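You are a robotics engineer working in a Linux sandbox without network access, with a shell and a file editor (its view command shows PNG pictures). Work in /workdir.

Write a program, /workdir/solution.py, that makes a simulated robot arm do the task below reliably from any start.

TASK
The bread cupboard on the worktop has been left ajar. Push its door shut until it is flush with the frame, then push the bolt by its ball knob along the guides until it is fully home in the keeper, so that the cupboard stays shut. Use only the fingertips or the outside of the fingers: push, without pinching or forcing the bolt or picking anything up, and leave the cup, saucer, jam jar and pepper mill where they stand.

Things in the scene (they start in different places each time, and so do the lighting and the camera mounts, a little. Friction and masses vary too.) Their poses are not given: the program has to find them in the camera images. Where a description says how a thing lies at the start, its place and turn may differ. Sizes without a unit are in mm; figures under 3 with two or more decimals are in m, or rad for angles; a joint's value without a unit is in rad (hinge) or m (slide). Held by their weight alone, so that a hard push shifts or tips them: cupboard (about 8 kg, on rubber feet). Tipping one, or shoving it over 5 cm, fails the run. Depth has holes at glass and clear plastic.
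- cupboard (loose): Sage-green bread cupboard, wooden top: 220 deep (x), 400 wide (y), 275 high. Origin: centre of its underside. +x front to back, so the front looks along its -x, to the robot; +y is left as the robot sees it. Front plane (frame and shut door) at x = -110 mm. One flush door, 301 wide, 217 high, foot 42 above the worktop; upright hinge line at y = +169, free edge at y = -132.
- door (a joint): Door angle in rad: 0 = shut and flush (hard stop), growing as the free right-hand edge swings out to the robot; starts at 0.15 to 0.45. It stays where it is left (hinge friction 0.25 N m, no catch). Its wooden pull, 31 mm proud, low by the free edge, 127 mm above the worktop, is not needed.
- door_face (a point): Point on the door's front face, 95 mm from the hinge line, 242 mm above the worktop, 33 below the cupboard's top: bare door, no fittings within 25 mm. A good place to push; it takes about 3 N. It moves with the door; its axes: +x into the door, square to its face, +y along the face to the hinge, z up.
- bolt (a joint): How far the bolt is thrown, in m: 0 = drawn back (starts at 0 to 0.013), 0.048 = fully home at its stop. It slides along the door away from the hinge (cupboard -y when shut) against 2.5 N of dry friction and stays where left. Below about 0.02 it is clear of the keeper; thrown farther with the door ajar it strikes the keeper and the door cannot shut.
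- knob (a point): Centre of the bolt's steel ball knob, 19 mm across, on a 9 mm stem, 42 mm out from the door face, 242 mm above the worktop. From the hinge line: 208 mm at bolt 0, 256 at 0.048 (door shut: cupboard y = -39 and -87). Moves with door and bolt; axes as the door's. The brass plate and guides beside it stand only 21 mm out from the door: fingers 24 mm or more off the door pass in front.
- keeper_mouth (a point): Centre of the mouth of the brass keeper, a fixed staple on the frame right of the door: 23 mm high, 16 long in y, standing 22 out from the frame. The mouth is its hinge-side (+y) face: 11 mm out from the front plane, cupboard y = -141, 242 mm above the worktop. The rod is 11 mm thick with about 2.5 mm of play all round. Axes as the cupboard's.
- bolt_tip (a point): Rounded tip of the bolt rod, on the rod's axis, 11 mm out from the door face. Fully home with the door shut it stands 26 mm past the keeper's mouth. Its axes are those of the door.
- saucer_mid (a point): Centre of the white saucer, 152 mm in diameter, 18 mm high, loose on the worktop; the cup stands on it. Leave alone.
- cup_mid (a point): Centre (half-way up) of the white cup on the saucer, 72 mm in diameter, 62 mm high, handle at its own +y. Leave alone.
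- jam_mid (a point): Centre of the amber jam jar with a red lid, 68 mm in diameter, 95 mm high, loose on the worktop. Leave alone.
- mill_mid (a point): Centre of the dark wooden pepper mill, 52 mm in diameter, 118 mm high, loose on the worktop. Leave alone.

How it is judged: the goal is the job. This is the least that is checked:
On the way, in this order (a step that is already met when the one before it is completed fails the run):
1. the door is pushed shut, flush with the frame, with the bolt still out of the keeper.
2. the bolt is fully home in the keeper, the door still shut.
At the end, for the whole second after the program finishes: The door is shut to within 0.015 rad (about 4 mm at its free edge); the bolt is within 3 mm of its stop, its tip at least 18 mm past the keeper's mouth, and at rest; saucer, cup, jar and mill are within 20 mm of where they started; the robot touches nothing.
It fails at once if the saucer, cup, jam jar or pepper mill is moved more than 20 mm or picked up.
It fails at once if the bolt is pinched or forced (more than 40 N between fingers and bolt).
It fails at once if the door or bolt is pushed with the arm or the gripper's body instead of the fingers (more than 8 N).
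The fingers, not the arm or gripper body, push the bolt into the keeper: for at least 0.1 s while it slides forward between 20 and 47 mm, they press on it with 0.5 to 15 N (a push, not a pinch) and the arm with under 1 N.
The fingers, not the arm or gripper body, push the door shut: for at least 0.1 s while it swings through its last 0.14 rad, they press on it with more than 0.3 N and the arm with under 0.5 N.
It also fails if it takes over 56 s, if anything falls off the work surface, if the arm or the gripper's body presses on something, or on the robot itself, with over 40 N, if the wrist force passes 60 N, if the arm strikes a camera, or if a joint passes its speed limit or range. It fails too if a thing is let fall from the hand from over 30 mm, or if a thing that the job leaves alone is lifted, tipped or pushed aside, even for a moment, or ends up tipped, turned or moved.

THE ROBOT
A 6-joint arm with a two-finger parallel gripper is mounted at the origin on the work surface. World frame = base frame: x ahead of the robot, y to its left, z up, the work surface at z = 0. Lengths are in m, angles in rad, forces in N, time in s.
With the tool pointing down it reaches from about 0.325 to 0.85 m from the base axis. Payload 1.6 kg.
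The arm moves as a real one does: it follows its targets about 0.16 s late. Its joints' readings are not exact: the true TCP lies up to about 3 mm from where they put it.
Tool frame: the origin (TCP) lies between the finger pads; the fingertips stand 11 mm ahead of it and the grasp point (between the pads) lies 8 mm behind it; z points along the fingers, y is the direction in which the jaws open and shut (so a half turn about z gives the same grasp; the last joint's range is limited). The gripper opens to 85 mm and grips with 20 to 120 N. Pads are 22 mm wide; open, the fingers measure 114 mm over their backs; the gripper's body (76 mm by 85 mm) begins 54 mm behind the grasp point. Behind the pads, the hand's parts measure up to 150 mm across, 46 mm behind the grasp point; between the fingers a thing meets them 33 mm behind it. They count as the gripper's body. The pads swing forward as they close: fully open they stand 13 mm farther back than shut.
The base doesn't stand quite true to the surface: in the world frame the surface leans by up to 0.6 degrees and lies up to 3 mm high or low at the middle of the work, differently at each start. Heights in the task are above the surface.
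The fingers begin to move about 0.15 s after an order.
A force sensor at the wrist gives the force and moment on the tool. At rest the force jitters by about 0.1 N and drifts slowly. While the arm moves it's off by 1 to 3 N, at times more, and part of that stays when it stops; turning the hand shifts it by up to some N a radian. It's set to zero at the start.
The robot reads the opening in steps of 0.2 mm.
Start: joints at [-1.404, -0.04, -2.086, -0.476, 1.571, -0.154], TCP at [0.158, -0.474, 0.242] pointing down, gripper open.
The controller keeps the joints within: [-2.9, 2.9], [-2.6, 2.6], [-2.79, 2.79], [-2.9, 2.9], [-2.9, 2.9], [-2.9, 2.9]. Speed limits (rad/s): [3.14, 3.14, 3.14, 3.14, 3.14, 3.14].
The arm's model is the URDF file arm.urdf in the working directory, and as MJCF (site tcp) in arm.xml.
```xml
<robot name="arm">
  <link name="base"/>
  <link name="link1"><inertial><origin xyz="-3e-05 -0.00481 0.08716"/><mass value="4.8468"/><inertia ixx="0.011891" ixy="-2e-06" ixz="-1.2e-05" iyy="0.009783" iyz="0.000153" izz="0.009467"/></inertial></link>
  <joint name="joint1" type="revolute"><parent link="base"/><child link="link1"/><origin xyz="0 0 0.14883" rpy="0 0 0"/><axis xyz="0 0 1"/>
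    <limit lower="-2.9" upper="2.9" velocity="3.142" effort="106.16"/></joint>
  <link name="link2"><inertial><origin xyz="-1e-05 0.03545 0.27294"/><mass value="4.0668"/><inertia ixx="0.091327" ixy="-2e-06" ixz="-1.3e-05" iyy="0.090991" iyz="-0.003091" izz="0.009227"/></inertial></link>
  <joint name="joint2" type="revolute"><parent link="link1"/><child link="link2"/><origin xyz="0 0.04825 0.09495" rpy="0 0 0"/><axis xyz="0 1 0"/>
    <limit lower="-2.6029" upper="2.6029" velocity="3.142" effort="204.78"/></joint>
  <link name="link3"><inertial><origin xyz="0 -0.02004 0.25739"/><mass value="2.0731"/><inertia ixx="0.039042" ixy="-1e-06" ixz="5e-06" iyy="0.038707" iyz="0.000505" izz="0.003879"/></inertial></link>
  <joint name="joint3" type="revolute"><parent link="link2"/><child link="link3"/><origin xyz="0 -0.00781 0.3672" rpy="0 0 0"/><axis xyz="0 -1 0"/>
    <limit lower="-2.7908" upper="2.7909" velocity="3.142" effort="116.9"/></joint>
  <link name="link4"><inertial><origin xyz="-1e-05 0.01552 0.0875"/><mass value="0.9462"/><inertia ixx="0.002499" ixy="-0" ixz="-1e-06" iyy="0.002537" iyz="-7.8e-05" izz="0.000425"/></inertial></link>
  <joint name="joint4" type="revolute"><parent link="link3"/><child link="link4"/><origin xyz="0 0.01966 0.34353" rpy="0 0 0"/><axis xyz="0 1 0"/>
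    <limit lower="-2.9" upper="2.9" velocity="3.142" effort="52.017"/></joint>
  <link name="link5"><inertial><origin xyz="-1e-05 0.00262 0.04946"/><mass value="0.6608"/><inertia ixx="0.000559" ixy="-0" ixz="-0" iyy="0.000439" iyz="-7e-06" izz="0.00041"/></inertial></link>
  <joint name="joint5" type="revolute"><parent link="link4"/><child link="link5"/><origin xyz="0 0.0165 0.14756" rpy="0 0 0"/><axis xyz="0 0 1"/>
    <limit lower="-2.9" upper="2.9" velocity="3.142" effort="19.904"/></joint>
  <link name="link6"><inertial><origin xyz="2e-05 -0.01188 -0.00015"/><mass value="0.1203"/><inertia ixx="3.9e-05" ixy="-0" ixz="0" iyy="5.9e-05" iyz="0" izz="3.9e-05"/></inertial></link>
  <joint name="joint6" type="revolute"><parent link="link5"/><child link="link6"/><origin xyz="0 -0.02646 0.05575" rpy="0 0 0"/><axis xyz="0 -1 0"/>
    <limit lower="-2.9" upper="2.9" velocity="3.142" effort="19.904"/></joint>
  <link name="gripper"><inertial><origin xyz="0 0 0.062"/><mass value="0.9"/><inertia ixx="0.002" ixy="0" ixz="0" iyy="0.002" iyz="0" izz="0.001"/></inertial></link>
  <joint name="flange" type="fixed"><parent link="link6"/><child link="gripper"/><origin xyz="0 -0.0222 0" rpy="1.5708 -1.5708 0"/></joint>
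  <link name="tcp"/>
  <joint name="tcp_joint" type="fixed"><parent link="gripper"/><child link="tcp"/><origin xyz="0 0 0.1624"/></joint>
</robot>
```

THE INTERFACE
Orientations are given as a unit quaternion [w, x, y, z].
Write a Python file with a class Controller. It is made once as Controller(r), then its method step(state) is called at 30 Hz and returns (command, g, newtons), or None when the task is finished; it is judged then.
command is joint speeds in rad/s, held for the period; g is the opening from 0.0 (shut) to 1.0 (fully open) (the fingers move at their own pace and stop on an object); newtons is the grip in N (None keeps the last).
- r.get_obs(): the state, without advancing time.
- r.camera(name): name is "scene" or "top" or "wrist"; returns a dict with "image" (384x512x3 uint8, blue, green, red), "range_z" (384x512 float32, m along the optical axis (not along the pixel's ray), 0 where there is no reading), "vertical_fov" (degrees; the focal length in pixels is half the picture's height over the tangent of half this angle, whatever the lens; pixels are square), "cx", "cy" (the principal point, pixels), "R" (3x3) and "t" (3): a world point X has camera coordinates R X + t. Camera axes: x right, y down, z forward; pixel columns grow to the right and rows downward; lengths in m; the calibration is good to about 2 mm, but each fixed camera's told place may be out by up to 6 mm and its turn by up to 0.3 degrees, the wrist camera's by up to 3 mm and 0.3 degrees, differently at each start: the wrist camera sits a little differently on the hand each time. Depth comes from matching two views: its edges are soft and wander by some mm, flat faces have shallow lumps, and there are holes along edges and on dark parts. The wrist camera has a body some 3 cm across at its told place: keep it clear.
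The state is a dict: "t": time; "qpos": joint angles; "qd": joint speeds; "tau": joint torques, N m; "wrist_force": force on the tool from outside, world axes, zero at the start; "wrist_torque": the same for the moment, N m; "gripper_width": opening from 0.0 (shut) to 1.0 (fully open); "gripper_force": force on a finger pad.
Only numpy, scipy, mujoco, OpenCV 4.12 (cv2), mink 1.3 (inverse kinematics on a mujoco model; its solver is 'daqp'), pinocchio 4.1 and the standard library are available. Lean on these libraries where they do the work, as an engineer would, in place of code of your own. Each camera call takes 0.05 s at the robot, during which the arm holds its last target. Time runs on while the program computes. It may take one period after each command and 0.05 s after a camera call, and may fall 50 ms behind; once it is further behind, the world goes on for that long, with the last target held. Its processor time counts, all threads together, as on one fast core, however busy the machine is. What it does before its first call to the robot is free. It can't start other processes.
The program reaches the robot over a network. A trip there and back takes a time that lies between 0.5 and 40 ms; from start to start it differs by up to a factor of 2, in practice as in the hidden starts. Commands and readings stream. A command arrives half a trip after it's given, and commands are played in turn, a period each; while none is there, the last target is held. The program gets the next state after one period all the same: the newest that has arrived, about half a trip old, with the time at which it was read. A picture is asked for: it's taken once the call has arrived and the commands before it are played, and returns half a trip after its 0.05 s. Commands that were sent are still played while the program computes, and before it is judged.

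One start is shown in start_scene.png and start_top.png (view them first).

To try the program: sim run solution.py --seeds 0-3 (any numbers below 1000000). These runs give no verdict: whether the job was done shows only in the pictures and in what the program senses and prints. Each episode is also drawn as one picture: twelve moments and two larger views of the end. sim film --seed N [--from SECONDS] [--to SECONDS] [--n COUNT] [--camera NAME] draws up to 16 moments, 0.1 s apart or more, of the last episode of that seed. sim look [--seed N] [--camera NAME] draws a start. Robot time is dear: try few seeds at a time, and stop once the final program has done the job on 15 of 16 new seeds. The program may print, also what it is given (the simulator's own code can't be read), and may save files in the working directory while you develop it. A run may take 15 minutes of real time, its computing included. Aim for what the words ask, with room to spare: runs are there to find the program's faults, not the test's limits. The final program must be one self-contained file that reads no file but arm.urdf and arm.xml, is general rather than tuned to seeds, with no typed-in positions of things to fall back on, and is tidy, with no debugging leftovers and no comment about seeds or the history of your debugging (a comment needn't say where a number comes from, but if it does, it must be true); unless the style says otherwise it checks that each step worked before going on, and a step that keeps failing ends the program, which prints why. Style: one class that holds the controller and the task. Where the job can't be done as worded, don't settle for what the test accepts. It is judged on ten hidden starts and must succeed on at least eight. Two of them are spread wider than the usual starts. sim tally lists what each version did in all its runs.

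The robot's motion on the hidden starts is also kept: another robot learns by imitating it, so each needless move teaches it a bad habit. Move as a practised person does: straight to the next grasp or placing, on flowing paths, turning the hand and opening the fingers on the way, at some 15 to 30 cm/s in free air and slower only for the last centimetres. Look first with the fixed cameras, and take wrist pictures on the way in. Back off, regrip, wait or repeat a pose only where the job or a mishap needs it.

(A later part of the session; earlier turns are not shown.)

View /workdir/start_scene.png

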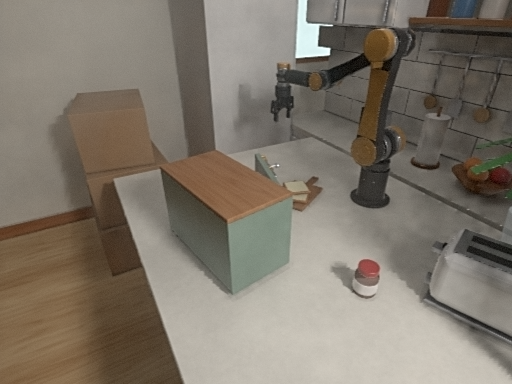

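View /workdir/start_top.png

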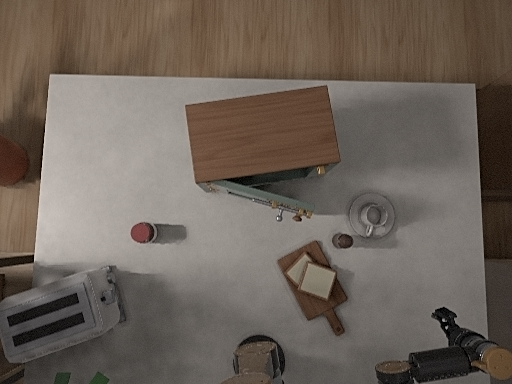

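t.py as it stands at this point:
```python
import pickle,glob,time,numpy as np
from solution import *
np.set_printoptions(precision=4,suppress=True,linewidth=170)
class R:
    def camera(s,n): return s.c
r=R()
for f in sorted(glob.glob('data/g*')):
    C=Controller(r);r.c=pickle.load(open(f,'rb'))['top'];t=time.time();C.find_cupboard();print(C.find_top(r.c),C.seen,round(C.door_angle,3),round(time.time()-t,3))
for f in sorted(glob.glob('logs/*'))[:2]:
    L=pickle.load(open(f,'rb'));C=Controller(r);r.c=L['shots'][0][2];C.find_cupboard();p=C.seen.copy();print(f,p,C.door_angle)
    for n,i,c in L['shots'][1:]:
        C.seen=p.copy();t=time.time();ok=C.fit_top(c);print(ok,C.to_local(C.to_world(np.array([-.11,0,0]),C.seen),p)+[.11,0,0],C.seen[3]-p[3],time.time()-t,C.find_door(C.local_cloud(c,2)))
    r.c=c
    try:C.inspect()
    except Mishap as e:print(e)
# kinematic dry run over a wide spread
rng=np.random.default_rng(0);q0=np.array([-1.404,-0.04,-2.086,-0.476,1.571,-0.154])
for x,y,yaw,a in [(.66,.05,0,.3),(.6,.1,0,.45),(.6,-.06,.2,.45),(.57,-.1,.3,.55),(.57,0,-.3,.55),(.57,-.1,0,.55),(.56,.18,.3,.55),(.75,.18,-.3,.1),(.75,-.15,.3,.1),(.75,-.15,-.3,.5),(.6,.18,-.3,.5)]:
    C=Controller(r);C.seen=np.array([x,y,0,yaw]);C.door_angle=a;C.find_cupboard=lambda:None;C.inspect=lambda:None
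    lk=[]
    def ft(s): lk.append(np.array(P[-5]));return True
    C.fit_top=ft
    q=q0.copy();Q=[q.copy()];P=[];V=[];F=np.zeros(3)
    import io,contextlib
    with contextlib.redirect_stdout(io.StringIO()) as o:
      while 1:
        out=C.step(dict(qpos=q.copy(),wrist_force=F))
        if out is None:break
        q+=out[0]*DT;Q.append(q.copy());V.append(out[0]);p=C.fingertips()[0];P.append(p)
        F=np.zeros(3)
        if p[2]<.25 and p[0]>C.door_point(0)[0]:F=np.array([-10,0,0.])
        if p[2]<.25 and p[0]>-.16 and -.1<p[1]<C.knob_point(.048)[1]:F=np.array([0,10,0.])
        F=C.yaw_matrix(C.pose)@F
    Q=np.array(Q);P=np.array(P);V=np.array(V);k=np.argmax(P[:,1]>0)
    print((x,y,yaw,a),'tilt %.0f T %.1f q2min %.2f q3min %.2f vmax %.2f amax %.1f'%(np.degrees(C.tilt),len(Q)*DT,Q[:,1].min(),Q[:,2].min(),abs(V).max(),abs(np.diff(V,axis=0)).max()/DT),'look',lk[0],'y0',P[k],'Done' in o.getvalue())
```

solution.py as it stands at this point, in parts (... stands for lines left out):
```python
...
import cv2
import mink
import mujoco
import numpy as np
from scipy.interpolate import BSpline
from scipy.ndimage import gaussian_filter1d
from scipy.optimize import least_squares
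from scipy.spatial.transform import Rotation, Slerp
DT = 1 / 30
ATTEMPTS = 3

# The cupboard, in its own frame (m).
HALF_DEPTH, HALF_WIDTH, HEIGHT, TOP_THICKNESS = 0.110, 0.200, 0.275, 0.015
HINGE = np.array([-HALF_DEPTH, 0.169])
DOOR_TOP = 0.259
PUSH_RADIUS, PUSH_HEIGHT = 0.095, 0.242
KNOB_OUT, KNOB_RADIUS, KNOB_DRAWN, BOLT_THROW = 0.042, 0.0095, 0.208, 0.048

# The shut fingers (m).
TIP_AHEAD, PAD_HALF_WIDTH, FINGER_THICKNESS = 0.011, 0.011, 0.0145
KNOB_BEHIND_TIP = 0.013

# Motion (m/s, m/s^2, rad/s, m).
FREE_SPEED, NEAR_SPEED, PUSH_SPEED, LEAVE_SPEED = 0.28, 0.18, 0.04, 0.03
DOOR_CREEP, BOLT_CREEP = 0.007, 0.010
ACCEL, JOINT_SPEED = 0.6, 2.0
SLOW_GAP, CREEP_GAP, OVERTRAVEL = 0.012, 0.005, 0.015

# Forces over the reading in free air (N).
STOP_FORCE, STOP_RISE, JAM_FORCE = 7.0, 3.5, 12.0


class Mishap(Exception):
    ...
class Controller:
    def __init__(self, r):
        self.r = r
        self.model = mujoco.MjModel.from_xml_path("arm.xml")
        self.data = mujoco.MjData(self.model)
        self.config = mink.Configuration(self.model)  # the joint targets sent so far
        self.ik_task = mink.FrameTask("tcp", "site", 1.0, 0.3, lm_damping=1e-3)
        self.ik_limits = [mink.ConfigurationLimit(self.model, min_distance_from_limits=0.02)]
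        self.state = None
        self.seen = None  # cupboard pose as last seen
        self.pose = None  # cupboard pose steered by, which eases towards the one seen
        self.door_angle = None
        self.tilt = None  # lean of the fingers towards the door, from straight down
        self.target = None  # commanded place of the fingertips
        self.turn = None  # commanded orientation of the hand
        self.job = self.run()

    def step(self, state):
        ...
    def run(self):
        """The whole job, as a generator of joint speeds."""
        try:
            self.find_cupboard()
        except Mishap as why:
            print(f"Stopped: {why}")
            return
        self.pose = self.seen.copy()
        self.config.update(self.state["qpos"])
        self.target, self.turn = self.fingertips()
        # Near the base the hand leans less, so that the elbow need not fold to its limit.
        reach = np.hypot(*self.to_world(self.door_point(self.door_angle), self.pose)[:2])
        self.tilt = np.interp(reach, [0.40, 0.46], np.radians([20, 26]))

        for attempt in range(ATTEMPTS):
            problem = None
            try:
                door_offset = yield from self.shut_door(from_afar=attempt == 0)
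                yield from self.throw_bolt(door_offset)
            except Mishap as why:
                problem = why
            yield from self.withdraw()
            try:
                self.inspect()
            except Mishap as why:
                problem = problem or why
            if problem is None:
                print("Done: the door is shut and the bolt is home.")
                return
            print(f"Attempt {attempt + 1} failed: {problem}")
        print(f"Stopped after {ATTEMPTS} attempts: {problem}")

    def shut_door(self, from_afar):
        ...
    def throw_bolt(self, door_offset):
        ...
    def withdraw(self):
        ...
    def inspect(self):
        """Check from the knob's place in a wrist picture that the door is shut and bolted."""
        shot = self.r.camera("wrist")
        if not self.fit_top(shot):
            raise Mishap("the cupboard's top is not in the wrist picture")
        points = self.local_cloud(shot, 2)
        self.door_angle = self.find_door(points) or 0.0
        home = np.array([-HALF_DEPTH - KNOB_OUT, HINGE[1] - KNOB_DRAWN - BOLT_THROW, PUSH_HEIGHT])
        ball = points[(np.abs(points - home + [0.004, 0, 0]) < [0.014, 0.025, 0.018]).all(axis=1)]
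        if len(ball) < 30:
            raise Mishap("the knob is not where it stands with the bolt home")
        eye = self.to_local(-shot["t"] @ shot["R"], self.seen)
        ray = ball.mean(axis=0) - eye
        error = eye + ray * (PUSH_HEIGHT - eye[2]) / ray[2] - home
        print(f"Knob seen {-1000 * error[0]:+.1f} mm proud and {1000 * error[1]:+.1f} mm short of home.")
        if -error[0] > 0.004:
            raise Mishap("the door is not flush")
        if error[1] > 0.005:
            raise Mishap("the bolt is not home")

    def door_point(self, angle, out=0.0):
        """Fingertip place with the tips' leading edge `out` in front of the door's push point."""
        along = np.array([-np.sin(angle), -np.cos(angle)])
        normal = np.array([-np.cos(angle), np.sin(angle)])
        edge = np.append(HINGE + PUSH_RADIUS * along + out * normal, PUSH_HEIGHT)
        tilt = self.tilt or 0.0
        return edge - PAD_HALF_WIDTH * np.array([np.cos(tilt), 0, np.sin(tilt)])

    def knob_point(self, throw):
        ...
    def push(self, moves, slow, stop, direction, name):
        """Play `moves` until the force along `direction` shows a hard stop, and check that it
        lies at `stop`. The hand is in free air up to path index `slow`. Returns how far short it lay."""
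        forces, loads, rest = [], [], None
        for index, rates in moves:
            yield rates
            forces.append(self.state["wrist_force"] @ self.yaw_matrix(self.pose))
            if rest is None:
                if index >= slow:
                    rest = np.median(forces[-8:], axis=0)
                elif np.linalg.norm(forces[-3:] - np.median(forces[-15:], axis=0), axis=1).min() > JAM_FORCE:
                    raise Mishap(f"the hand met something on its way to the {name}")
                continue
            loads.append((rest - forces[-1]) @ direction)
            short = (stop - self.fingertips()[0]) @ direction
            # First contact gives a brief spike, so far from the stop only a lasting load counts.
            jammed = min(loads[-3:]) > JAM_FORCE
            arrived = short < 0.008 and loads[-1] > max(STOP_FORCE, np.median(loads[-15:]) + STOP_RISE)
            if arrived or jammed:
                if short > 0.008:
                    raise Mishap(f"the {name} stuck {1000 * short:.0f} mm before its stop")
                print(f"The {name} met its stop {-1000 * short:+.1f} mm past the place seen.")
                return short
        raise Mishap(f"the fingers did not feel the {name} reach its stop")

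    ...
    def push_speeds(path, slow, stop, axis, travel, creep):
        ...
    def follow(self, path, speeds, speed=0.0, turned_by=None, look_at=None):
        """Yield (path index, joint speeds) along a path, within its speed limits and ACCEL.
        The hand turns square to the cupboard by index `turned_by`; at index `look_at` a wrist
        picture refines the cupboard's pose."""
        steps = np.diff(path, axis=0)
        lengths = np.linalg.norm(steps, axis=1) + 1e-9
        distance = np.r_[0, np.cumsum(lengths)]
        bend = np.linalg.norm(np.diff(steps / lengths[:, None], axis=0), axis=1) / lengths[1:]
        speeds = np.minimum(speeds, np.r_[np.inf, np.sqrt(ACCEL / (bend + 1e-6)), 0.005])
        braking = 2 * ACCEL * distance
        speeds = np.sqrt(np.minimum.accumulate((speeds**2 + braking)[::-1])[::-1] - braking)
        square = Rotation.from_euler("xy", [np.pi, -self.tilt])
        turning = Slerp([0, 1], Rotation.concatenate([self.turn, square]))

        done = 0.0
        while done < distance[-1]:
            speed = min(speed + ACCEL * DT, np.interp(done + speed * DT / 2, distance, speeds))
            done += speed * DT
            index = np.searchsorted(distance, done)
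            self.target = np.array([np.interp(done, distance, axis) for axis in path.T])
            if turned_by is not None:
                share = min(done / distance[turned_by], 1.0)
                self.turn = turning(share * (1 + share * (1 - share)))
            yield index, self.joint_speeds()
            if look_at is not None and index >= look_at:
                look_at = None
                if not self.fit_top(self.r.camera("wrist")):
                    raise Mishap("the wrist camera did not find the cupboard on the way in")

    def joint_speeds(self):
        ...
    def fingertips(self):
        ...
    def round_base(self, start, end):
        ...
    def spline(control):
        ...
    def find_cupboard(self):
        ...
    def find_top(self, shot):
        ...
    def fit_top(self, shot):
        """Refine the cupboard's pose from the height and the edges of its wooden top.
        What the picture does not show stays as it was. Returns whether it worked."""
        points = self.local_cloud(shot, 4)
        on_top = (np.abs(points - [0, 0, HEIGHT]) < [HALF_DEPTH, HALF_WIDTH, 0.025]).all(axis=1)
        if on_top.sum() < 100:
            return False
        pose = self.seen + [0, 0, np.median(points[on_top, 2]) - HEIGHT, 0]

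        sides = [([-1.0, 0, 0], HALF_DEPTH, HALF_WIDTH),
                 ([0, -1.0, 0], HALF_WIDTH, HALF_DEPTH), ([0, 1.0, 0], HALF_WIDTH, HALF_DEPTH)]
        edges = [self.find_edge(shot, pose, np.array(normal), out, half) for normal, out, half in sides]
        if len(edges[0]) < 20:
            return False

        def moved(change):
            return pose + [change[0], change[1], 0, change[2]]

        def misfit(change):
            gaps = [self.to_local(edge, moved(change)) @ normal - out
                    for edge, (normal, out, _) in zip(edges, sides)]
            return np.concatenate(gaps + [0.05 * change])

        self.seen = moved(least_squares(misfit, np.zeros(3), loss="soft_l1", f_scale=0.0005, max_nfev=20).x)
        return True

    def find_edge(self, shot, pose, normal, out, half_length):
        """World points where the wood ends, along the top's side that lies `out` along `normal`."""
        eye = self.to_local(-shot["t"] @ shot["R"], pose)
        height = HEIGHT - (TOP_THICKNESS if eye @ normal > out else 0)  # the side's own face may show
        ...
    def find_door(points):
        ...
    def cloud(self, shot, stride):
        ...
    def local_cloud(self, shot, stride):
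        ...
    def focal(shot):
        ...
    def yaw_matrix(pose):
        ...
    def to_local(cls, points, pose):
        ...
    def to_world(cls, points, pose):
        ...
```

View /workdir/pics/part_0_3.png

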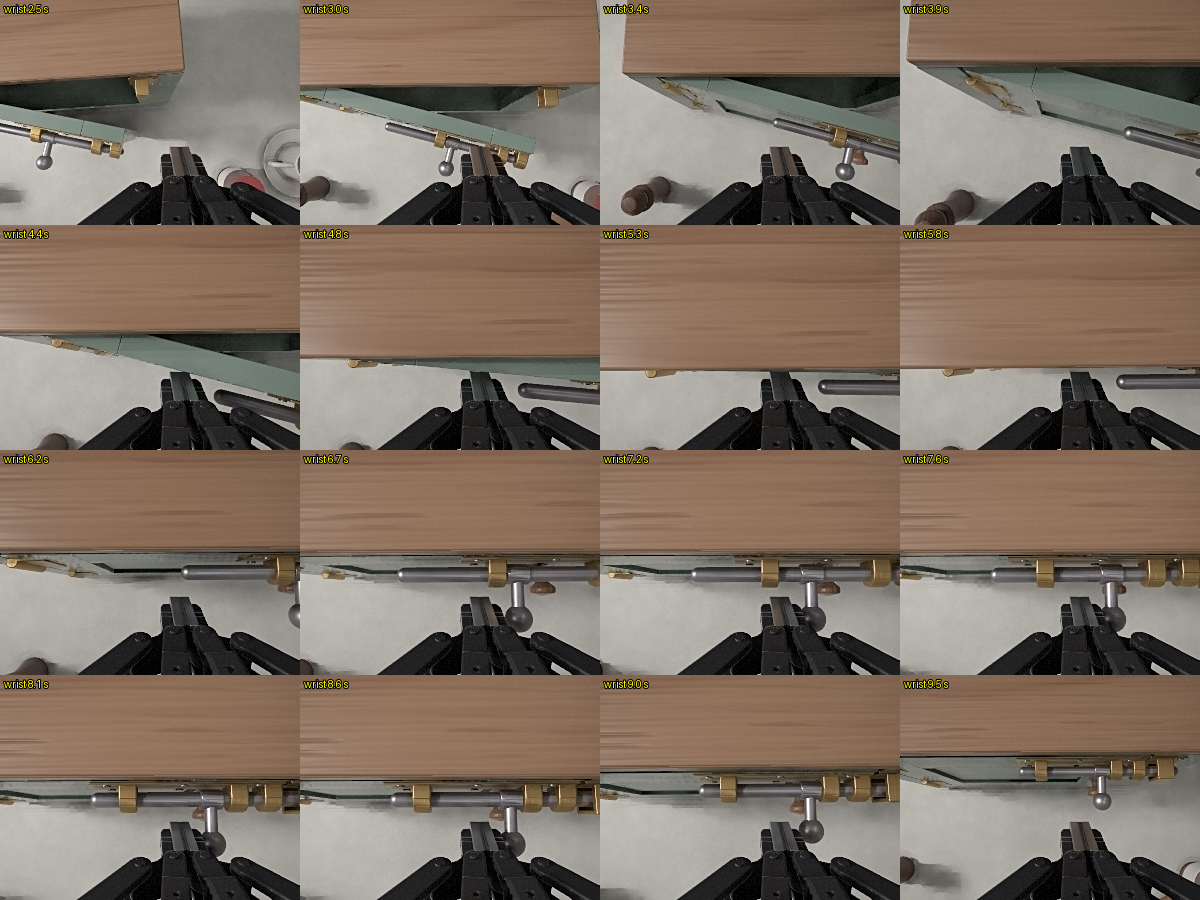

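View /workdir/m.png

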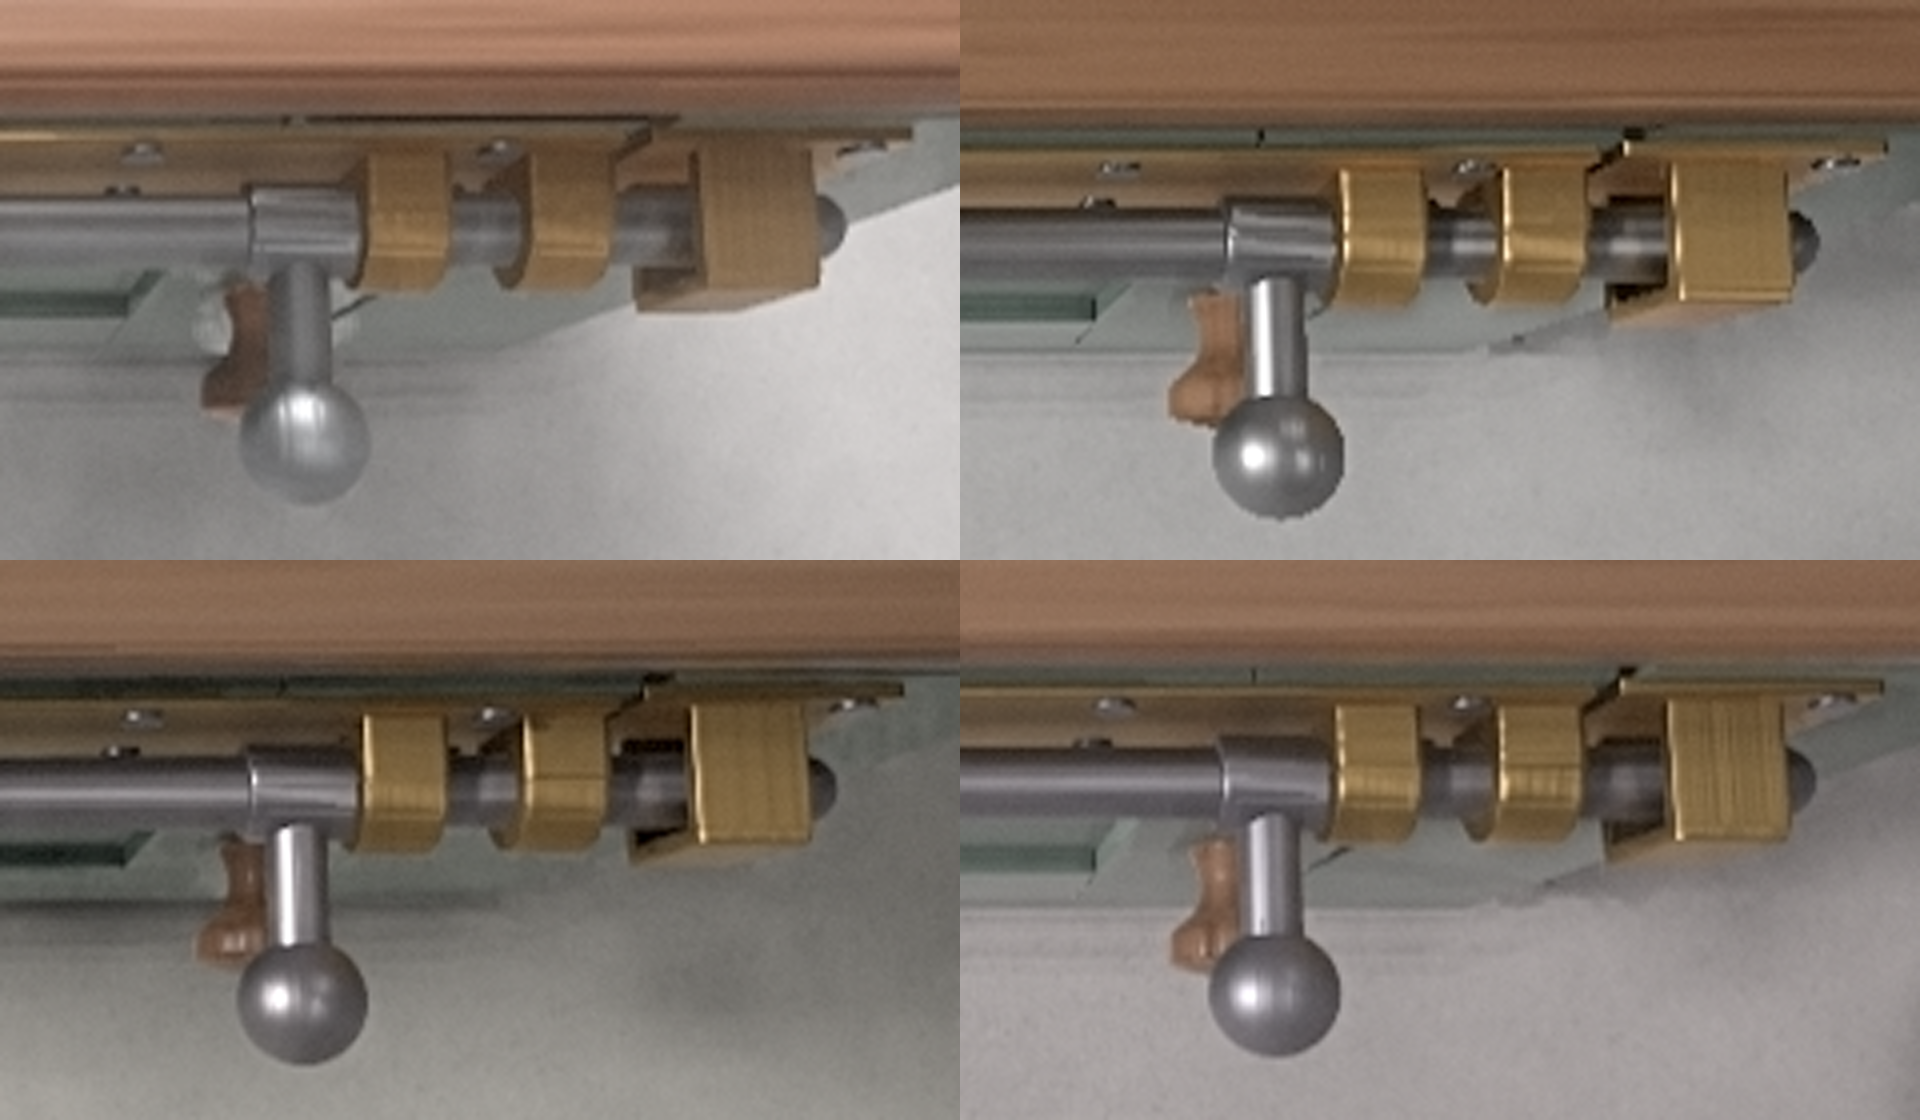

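```bash
cd /workdir; python3 - <<'E'
s=open('solution.py').read()
def rep(a,b):
    global s
    assert s.count(a)==1,a
    s=s.replace(a,b)
rep("PUSH_RADIUS, PUSH_HEIGHT = 0.095, 0.242","PUSH_RADIUS, PUSH_HEIGHT = 0.087, 0.242  # bare door, clear of the rod's tail")
rep("self.tilt = None  #","self.tilt = 0.0  #")
rep("""        tilt = self.tilt or 0.0
        return edge - PAD_HALF_WIDTH * np.array([np.cos(tilt), 0, np.sin(tilt)])""","""        return edge - PAD_HALF_WIDTH * np.array([np.cos(self.tilt), 0, np.sin(self.tilt)])""")
rep("""                self.inspect()
""","""                proud, short = self.inspect()
""")
rep("""print("Done: the door is shut and the bolt is home.")""","""print(f"Done: shut and bolted, the knob seen {1000 * proud:+.1f} mm out from "
                      f"and {1000 * short:+.1f} mm short of its home.")""")
rep('''        """Check from the knob's place in a wrist picture that the door is shut and bolted."""''','''        """Check from the knob's place in a wrist picture that the door is shut and bolted.
        Returns how far the knob stands out from and short of its home."""''')
rep("self.find_door(points) or 0.0","self.find_door(points) or 0.05  # an edge hidden under the top is all but shut")
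rep("""        print(f"Knob seen {-1000 * error[0]:+.1f} mm proud and {1000 * error[1]:+.1f} mm short of home.")
        if -error[0] > 0.004:
            raise Mishap("the door is not flush")
        if error[1] > 0.005:
            raise Mishap("the bolt is not home")
""","""        proud, short = -error[0], error[1]
        if proud > 0.004:
            raise Mishap("the door is not flush")
        if short > 0.003:
            raise Mishap("the bolt is not home")
        return proud, short
""")
rep("forces, loads, rest = [], [], None","forces, loads, gaps, rest = [], [], [], None")
a=s.index("            short = (stop - self.fingertips()");b=s.index('        raise Mishap(f"the fingers did not feel')
s=s[:a]+'''            gaps.append((stop - self.fingertips()[0]) @ direction)
            at_stop = gaps[-1] < STOP_TOLERANCE
            # First contact gives a brief spike: a load counts if it lasts or the hand is creeping.
            jammed = min(loads[-3:]) > JAM_FORCE
            creeping = np.ptp(gaps[-4:]) < 0.002
            rising = loads[-1] > max(STOP_FORCE, np.median(loads[-15:]) + STOP_RISE)
            if at_stop and (jammed or (creeping and rising)):
                return gaps[-1]
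            if jammed:
                raise Mishap(f"the {name} stuck {1000 * gaps[-1]:.0f} mm before its stop")
'''+s[b:]
rep("SLOW_GAP, CREEP_GAP, OVERTRAVEL = 0.012, 0.005, 0.015","SLOW_GAP, CREEP_GAP, STOP_TOLERANCE, OVERTRAVEL = 0.012, 0.005, 0.006, 0.015")
rep("""        speeds = np.minimum(speeds, np.r_[np.inf, np.sqrt(ACCEL / (bend + 1e-6)), 0.005])
""","""        speeds = np.clip(np.r_[np.inf, np.sqrt(ACCEL / (bend + 1e-6)), 0.0], 0.005, speeds)
""")
rep("""        self.seen = moved(least_squares(misfit, np.zeros(3), loss="soft_l1", f_scale=0.0005, max_nfev=20).x)
        return True""","""        fit = least_squares(misfit, np.zeros(3), loss="soft_l1", f_scale=0.0005, max_nfev=20)
        if np.median(np.abs(fit.fun)) > 0.003:
            return False
        self.seen = moved(fit.x)
        return True""")
open('solution.py','w').write(s)
E
sed -i 's/C.inspect=lambda:None/C.inspect=lambda:(0,0)/' t.py; python3 t.py | cut -c1-150
cat > fault.py <<'E'

_B2=Controller
class Controller(_B2):
    n=0;m=0
    def fit_top(s,shot):
        s.n+=1
        return False if s.n==2 else super().fit_top(shot)
    def knob_point(s,throw):
        p=super().knob_point(throw)
        if throw>0:
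            s.m+=1
            if s.m==1: p=p+[0,.035,0]
        return p
E
cat solution.py wrap.py fault.py > dev.py; sim run dev.py --seeds 5
```

```text
[ 0.6955  0.0833  0.     -0.1659] [ 0.7016  0.0834  0.0052 -0.1655] 0.344 0.034
[0.6794 0.1352 0.     0.0833] [0.6839 0.1371 0.0007 0.0809] 0.274 0.035
[0.6652 0.1279 0.     0.1161] [ 0.6698  0.1299 -0.0095  0.117 ] 0.4 0.036
[ 0.6928 -0.0536  0.     -0.1915] [ 0.6971 -0.0552  0.0029 -0.2001] 0.404 0.035
[ 0.6938  0.0061  0.     -0.1599] [ 0.6999  0.0057 -0.0026 -0.1759] 0.341 0.037
[ 0.6051  0.1184  0.     -0.0954] [ 0.6095  0.1183 -0.004  -0.0933] 0.17 0.035
logs/219515_2166.pkl [ 0.6698  0.1299 -0.0095  0.117 ] 0.3996301999614021
False [-0.  0.  0.] 0.0 0.0010442733764648438 0.4386202616660173
True [-0.0008  0.0003  0.0078] -0.002942992430375796 0.005012035369873047 0.3800001029342321
True [ 0.0002 -0.001   0.0077] 0.009359448639486359 0.005255460739135742 0.38713806823783675
True [ 0.001  -0.0005  0.0077] 0.004794521646814223 0.004965782165527344 0.3200051857355366
True [ 0.0004 -0.0013  0.0077] 0.011951723167706582 0.005410194396972656 0.28008802361403257
the door is not flush
logs/219518_2168.pkl [ 0.6971 -0.0552  0.0029 -0.2001] 0.4035371919149687
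False [0. 0. 0.] 0.0 0.0010533332824707031 0.42129786996970797
True [-0.0077 -0.0011 -0.0017] 0.006415783159661209 0.006989002227783203 0.3977531211361373
True [-0.006  -0.0023 -0.0019] 0.01833445056848279 0.007452487945556641 0.4077364007450842
True [-0.0048 -0.0024 -0.0014] 0.019830047233529463 0.006988048553466797 0.10020837910403277
True [-0.0056 -0.0022 -0.0019] 0.01832667295016807 0.006934404373168945 0.0895527978408818
(0.66, 0.05, 0, 0.3) tilt 26 T 8.8 q2min -0.39 q3min -2.45 vmax 0.87 amax 4.8 look [-0.1937 -0.1155  0.3445] y0 [-0.1861  0.0046  0.3317] True
(0.6, 0.1, 0, 0.45) tilt 26 T 9.2 q2min -0.62 q3min -2.60 vmax 0.98 amax 4.9 look [-0.1904 -0.1096  0.3443] y0 [-0.1916  0.0017  0.3337] True
(0.6, -0.06, 0.2, 0.45) tilt 23 T 8.7 q2min -0.65 q3min -2.66 vmax 0.95 amax 5.9 look [-0.2112 -0.1129  0.3451] y0 [-0.1928  0.0056  0.3337] True
(0.57, -0.1, 0.3, 0.55) tilt 20 T 8.7 q2min -0.80 q3min -2.64 vmax 1.07 amax 6.2 look [-0.2186 -0.1118  0.3452] y0 [-0.1963  0.0057  0.335 ] True
(0.57, 0, -0.3, 0.55) tilt 26 T 9.2 q2min -0.79 q3min -2.70 vmax 1.13 amax 5.8 look [-0.1796 -0.1143  0.3446] y0 [-0.1938  0.0056  0.334 ] True
(0.57, -0.1, 0, 0.55) tilt 20 T 8.8 q2min -0.74 q3min -2.67 vmax 0.93 amax 6.2 look [-0.2027 -0.1159  0.3452] y0 [-0.1955  0.0044  0.3351] True
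(0.56, 0.18, 0.3, 0.55) tilt 23 T 9.6 q2min -0.68 q3min -2.64 vmax 1.01 amax 5.2 look [-0.2031 -0.1094  0.3445] y0 [-0.1958  0.0018  0.3349] True
(0.75, 0.18, -0.3, 0.1) tilt 26 T 9.1 q2min -0.17 q3min -2.14 vmax 0.60 amax 4.3 look [-0.1652 -0.1115  0.3438] y0 [-0.175   0.008   0.3285] True
(0.75, -0.15, 0.3, 0.1) tilt 26 T 8.1 q2min -0.04 q3min -2.19 vmax 0.79 amax 4.8 look [-0.2236 -0.1041  0.345 ] y0 [-0.1765  0.0037  0.3301] True
(0.75, -0.15, -0.3, 0.5) tilt 26 T 9.1 q2min -0.12 q3min -2.17 vmax 0.62 amax 5.4 look [-0.1976 -0.1091  0.3447] y0 [-0.1936  0.0021  0.3343] True
(0.6, 0.18, -0.3, 0.5) tilt 26 T 9.9 q2min -0.57 q3min -2.49 vmax 0.86 amax 4.2 look [-0.1647 -0.113   0.3442] y0 [-0.1912  0.0047  0.3335] True
seed 5: ran (17.42 s)
  peaks (forces smoothed over 0.04 s; joint_speed as a share of its limit): {'wrist_N': 13.73, 'joint_speed': 0.3}
  printed:
    Attempt 1 failed: the wrist camera did not find the cupboard on the way in
    Attempt 2 failed: the fingers did not feel the bolt reach its stop
    Done: shut and bolted, the knob seen +1.8 mm out from and -1.6 mm short of its home.
    logs/219927_7834.pkl t=16.07 cpu [0.031 0.014 0.013 0.011 0.005]
seed 5 drawn, picture: /workdir/pics/film_13_5.png
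1 run
```

```bash
cd /workdir; sim run solution.py --seeds 100-107 | grep -v '^  printed' | sed 's/(forces smoothed.*limit)//'
```

```text
seed 100: ran (11.95 s)
  peaks : {'wrist_N': 9.46, 'joint_speed': 0.22}
    Done: shut and bolted, the knob seen +1.3 mm out from and -4.2 mm short of its home.
seed 101: ran (10.72 s)
  peaks : {'wrist_N': 15.03, 'joint_speed': 0.23}
    Done: shut and bolted, the knob seen +0.8 mm out from and -1.8 mm short of its home.
seed 102: ran (10.82 s)
  peaks : {'wrist_N': 12.09, 'joint_speed': 0.22}
    Done: shut and bolted, the knob seen +0.9 mm out from and -1.1 mm short of its home.
seed 103: ran (10.42 s)
  peaks : {'wrist_N': 14.6, 'joint_speed': 0.29}
    Done: shut and bolted, the knob seen +1.7 mm out from and -1.9 mm short of its home.
seed 104: ran (11.58 s)
  peaks : {'wrist_N': 12.8, 'joint_speed': 0.23}
    Done: shut and bolted, the knob seen +1.9 mm out from and -1.8 mm short of its home.
seed 105: ran (10.85 s)
  peaks : {'wrist_N': 11.74, 'joint_speed': 0.21}
    Done: shut and bolted, the knob seen +1.9 mm out from and -2.0 mm short of its home.
seed 106: ran (10.82 s)
  peaks : {'wrist_N': 12.51, 'joint_speed': 0.26}
    Done: shut and bolted, the knob seen +0.4 mm out from and -2.0 mm short of its home.
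seed 107: ran (10.86 s)
  peaks : {'wrist_N': 14.73, 'joint_speed': 0.24}
    Done: shut and bolted, the knob seen +1.8 mm out from and -1.9 mm short of its home.
seed 100 drawn, picture: /workdir/pics/film_21_100.png
seed 101 drawn, picture: /workdir/pics/film_21_101.png
seed 102 drawn, picture: /workdir/pics/film_21_102.png
seed 103 drawn, picture: /workdir/pics/film_21_103.png
seed 104 drawn, picture: /workdir/pics/film_21_104.png
seed 105 drawn, picture: /workdir/pics/film_21_105.png
seed 106 drawn, picture: /workdir/pics/film_21_106.png
seed 107 drawn, picture: /workdir/pics/film_21_107.png
8 run
```

```bash
cd /workdir; cat > ends.py <<'E'
import sys,cv2,numpy as np
o=[]
for f in sys.argv[1:]:
    i=cv2.imread(f);w=i[675:,:600];t=i[675:,600:]
    o.append(np.hstack([cv2.resize(w[100:300,300:],(525,350),interpolation=cv2.INTER_CUBIC),cv2.resize(t,(467,350))]))
cv2.imwrite('m.png',np.vstack([np.hstack(o[i:i+2]) for i in range(0,len(o),2)]))
E
python3 ends.py pics/film_21_10?.png
```

View /workdir/m.png

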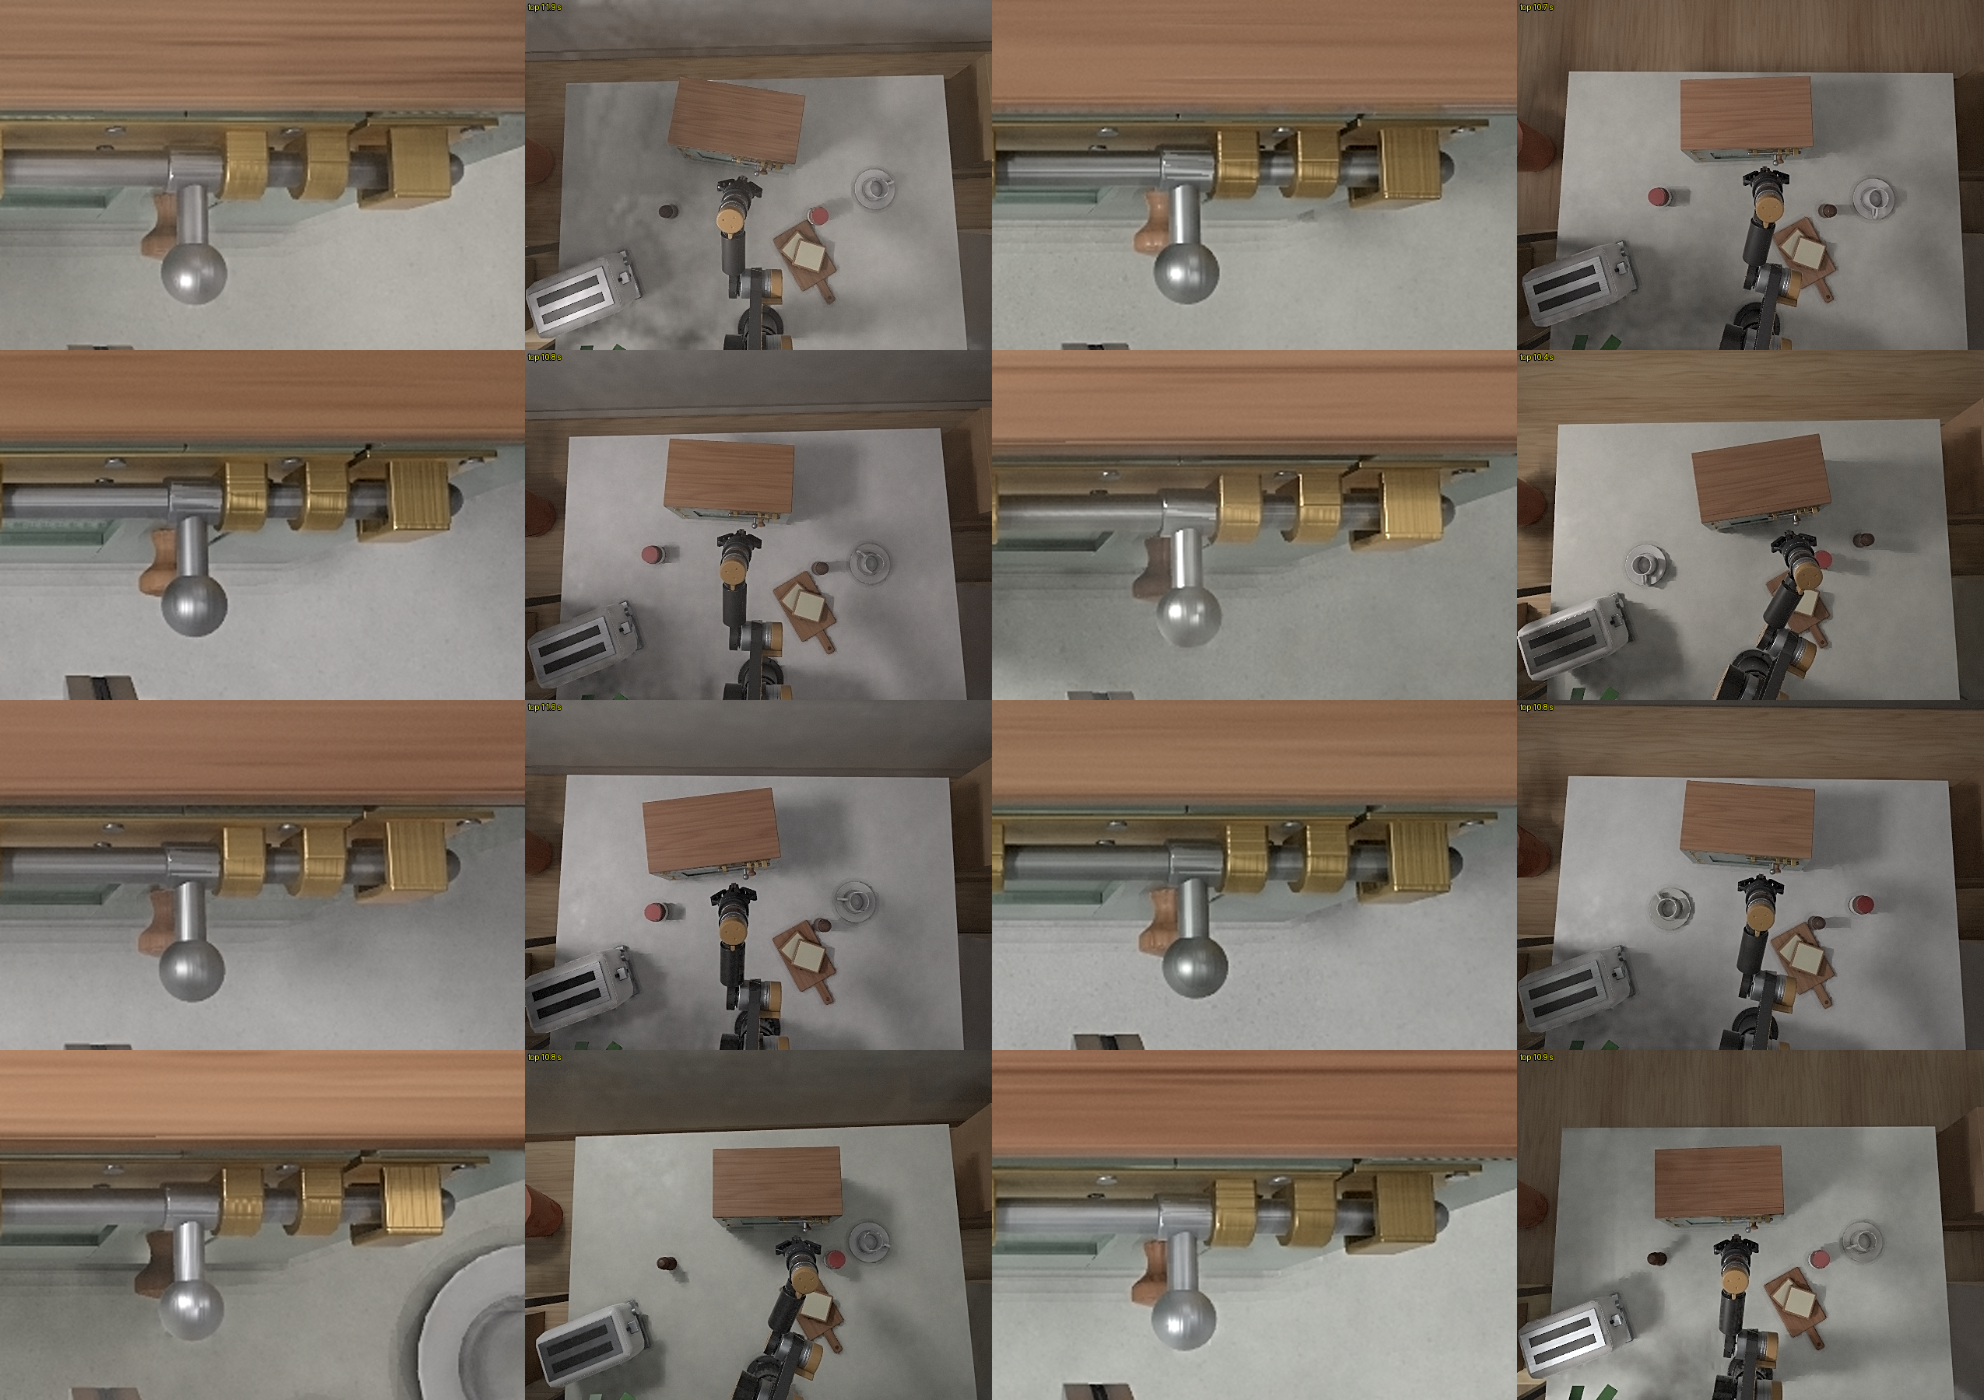

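```bash
cd /workdir; sim run solution.py --seeds 5210-5217 | grep -v '^  printed' | sed 's/(forces smoothed.*limit)//'; python3 ends.py pics/film_*_521?.png; sim tally
```

View /workdir/m.png

```text
seed 5210: ran (10.75 s)
  peaks : {'wrist_N': 12.95, 'joint_speed': 0.23}
    Done: shut and bolted, the knob seen +1.2 mm out from and -1.3 mm short of its home.
seed 5211: ran (11.18 s)
  peaks : {'wrist_N': 9.92, 'joint_speed': 0.26}
    Done: shut and bolted, the knob seen +1.2 mm out from and -1.3 mm short of its home.
seed 5212: ran (10.88 s)
  peaks : {'wrist_N': 11.06, 'joint_speed': 0.25}
    Done: shut and bolted, the knob seen +1.4 mm out from and -2.9 mm short of its home.
seed 5213: ran (10.35 s)
  peaks : {'wrist_N': 13.39, 'joint_speed': 0.26}
    Done: shut and bolted, the knob seen +1.1 mm out from and -1.1 mm short of its home.
seed 5214: ran (10.78 s)
  peaks : {'wrist_N': 14.72, 'joint_speed': 0.22}
    Done: shut and bolted, the knob seen +0.9 mm out from and -1.9 mm short of its home.
seed 5215: ran (11.26 s)
  peaks : {'wrist_N': 11.12, 'joint_speed': 0.22}
    Done: shut and bolted, the knob seen +1.0 mm out from and -0.9 mm short of its home.
seed 5216: ran (11.25 s)
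  peaks : {'wrist_N': 12.8, 'joint_speed': 0.22}
    Done: shut and bolted, the knob seen +1.0 mm out from and -1.1 mm short of its home.
seed 5217: ran (11.06 s)
  peaks : {'wrist_N': 10.3, 'joint_speed': 0.26}
    Done: shut and bolted, the knob seen +1.2 mm out from and -4.3 mm short of its home.
seed 5210 drawn, picture: /workdir/pics/film_29_5210.png
seed 5211 drawn, picture: /workdir/pics/film_29_5211.png
seed 5212 drawn, picture: /workdir/pics/film_29_5212.png
seed 5213 drawn, picture: /workdir/pics/film_29_5213.png
seed 5214 drawn, picture: /workdir/pics/film_29_5214.png
seed 5215 drawn, picture: /workdir/pics/film_29_5215.png
seed 5216 drawn, picture: /workdir/pics/film_29_5216.png
seed 5217 drawn, picture: /workdir/pics/film_29_5217.png
8 run
version 1, grab.py: 6 runs, on seeds 0-5; peak wrist force 0 N, highest fall 0 mm, largest shift of a thing to be left alone 0 mm
version 2, dev.py: 2 runs, on seeds 0-1; peak wrist force 20 N, highest fall 0 mm, largest shift of a thing to be left alone 0 mm
version 3, dev.py: 4 runs, on seeds 1-4; peak wrist force 13 N, highest fall 0 mm, largest shift of a thing to be left alone 0 mm
version 4, dev.py: 1 runs, on seeds 5; peak wrist force 14 N, highest fall 0 mm, largest shift of a thing to be left alone 0 mm
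version 5, solution.py as it stands: 16 runs, on seeds 100-107,5210-5217; peak wrist force 15 N, highest fall 0 mm, largest shift of a thing to be left alone 0 mm
```

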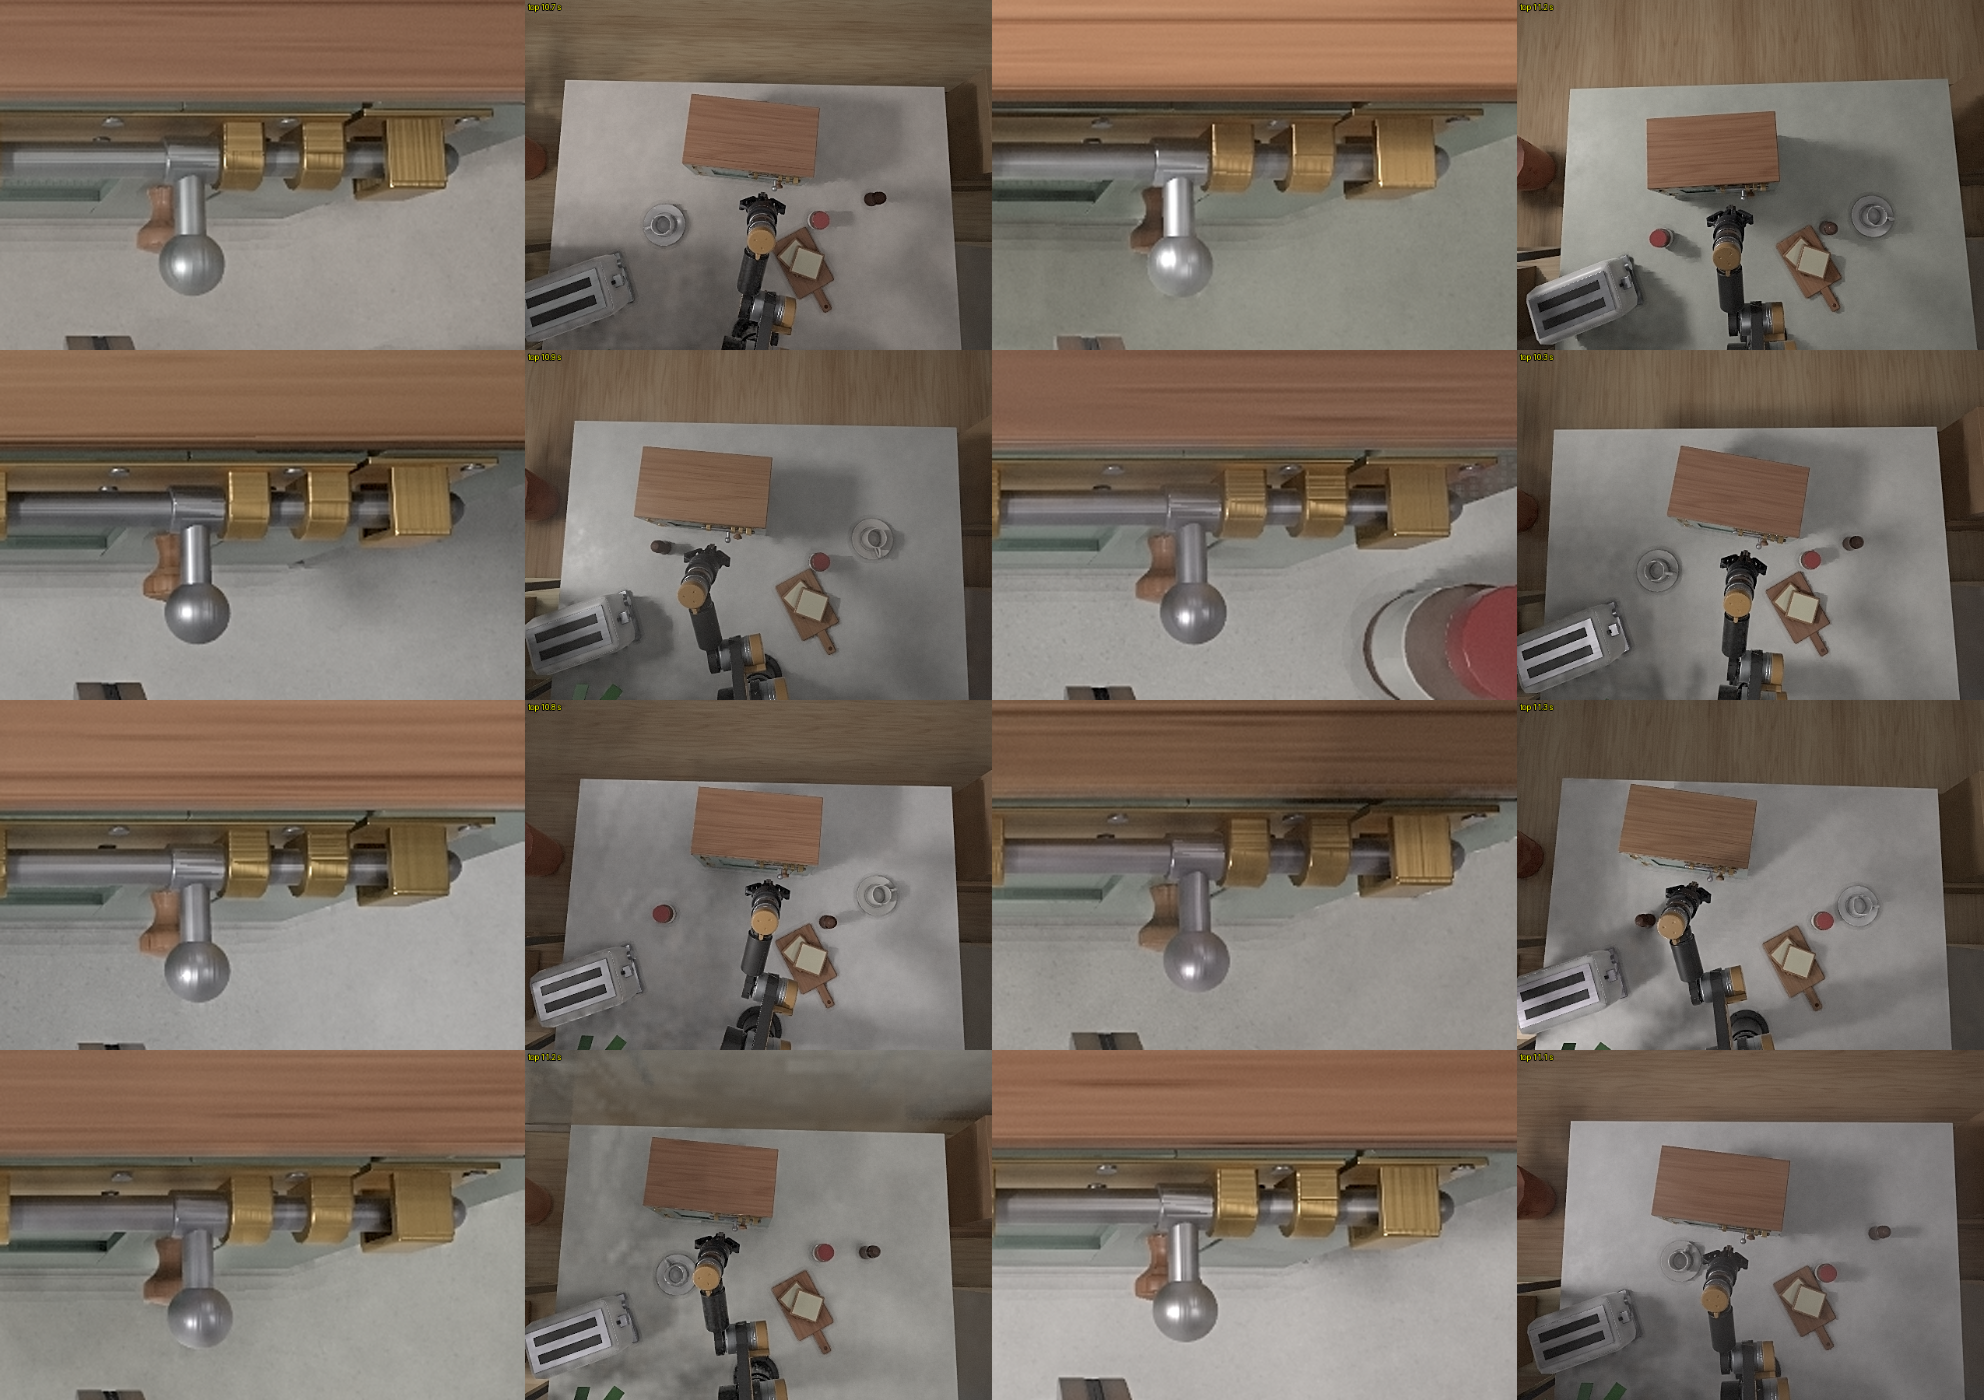

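```bash
cd /workdir; rm -rf a.py e.py e2.py m.py pl.py t.py z.py ends.py grab.py dev.py wrap.py fault.py m*.png data logs __pycache__; ls; grep -n "print\|seed" solution.py
```

```text
arm.urdf
arm.xml
pics
solution.py
start_scene.png
start_top.png
74:            print(f"Stopped: {why}")
96:                print(f"Done: shut and bolted, the knob seen {1000 * proud:+.1f} mm out from "
99:            print(f"Attempt {attempt + 1} failed: {problem}")
100:        print(f"Stopped after {ATTEMPTS} attempts: {problem}")
```

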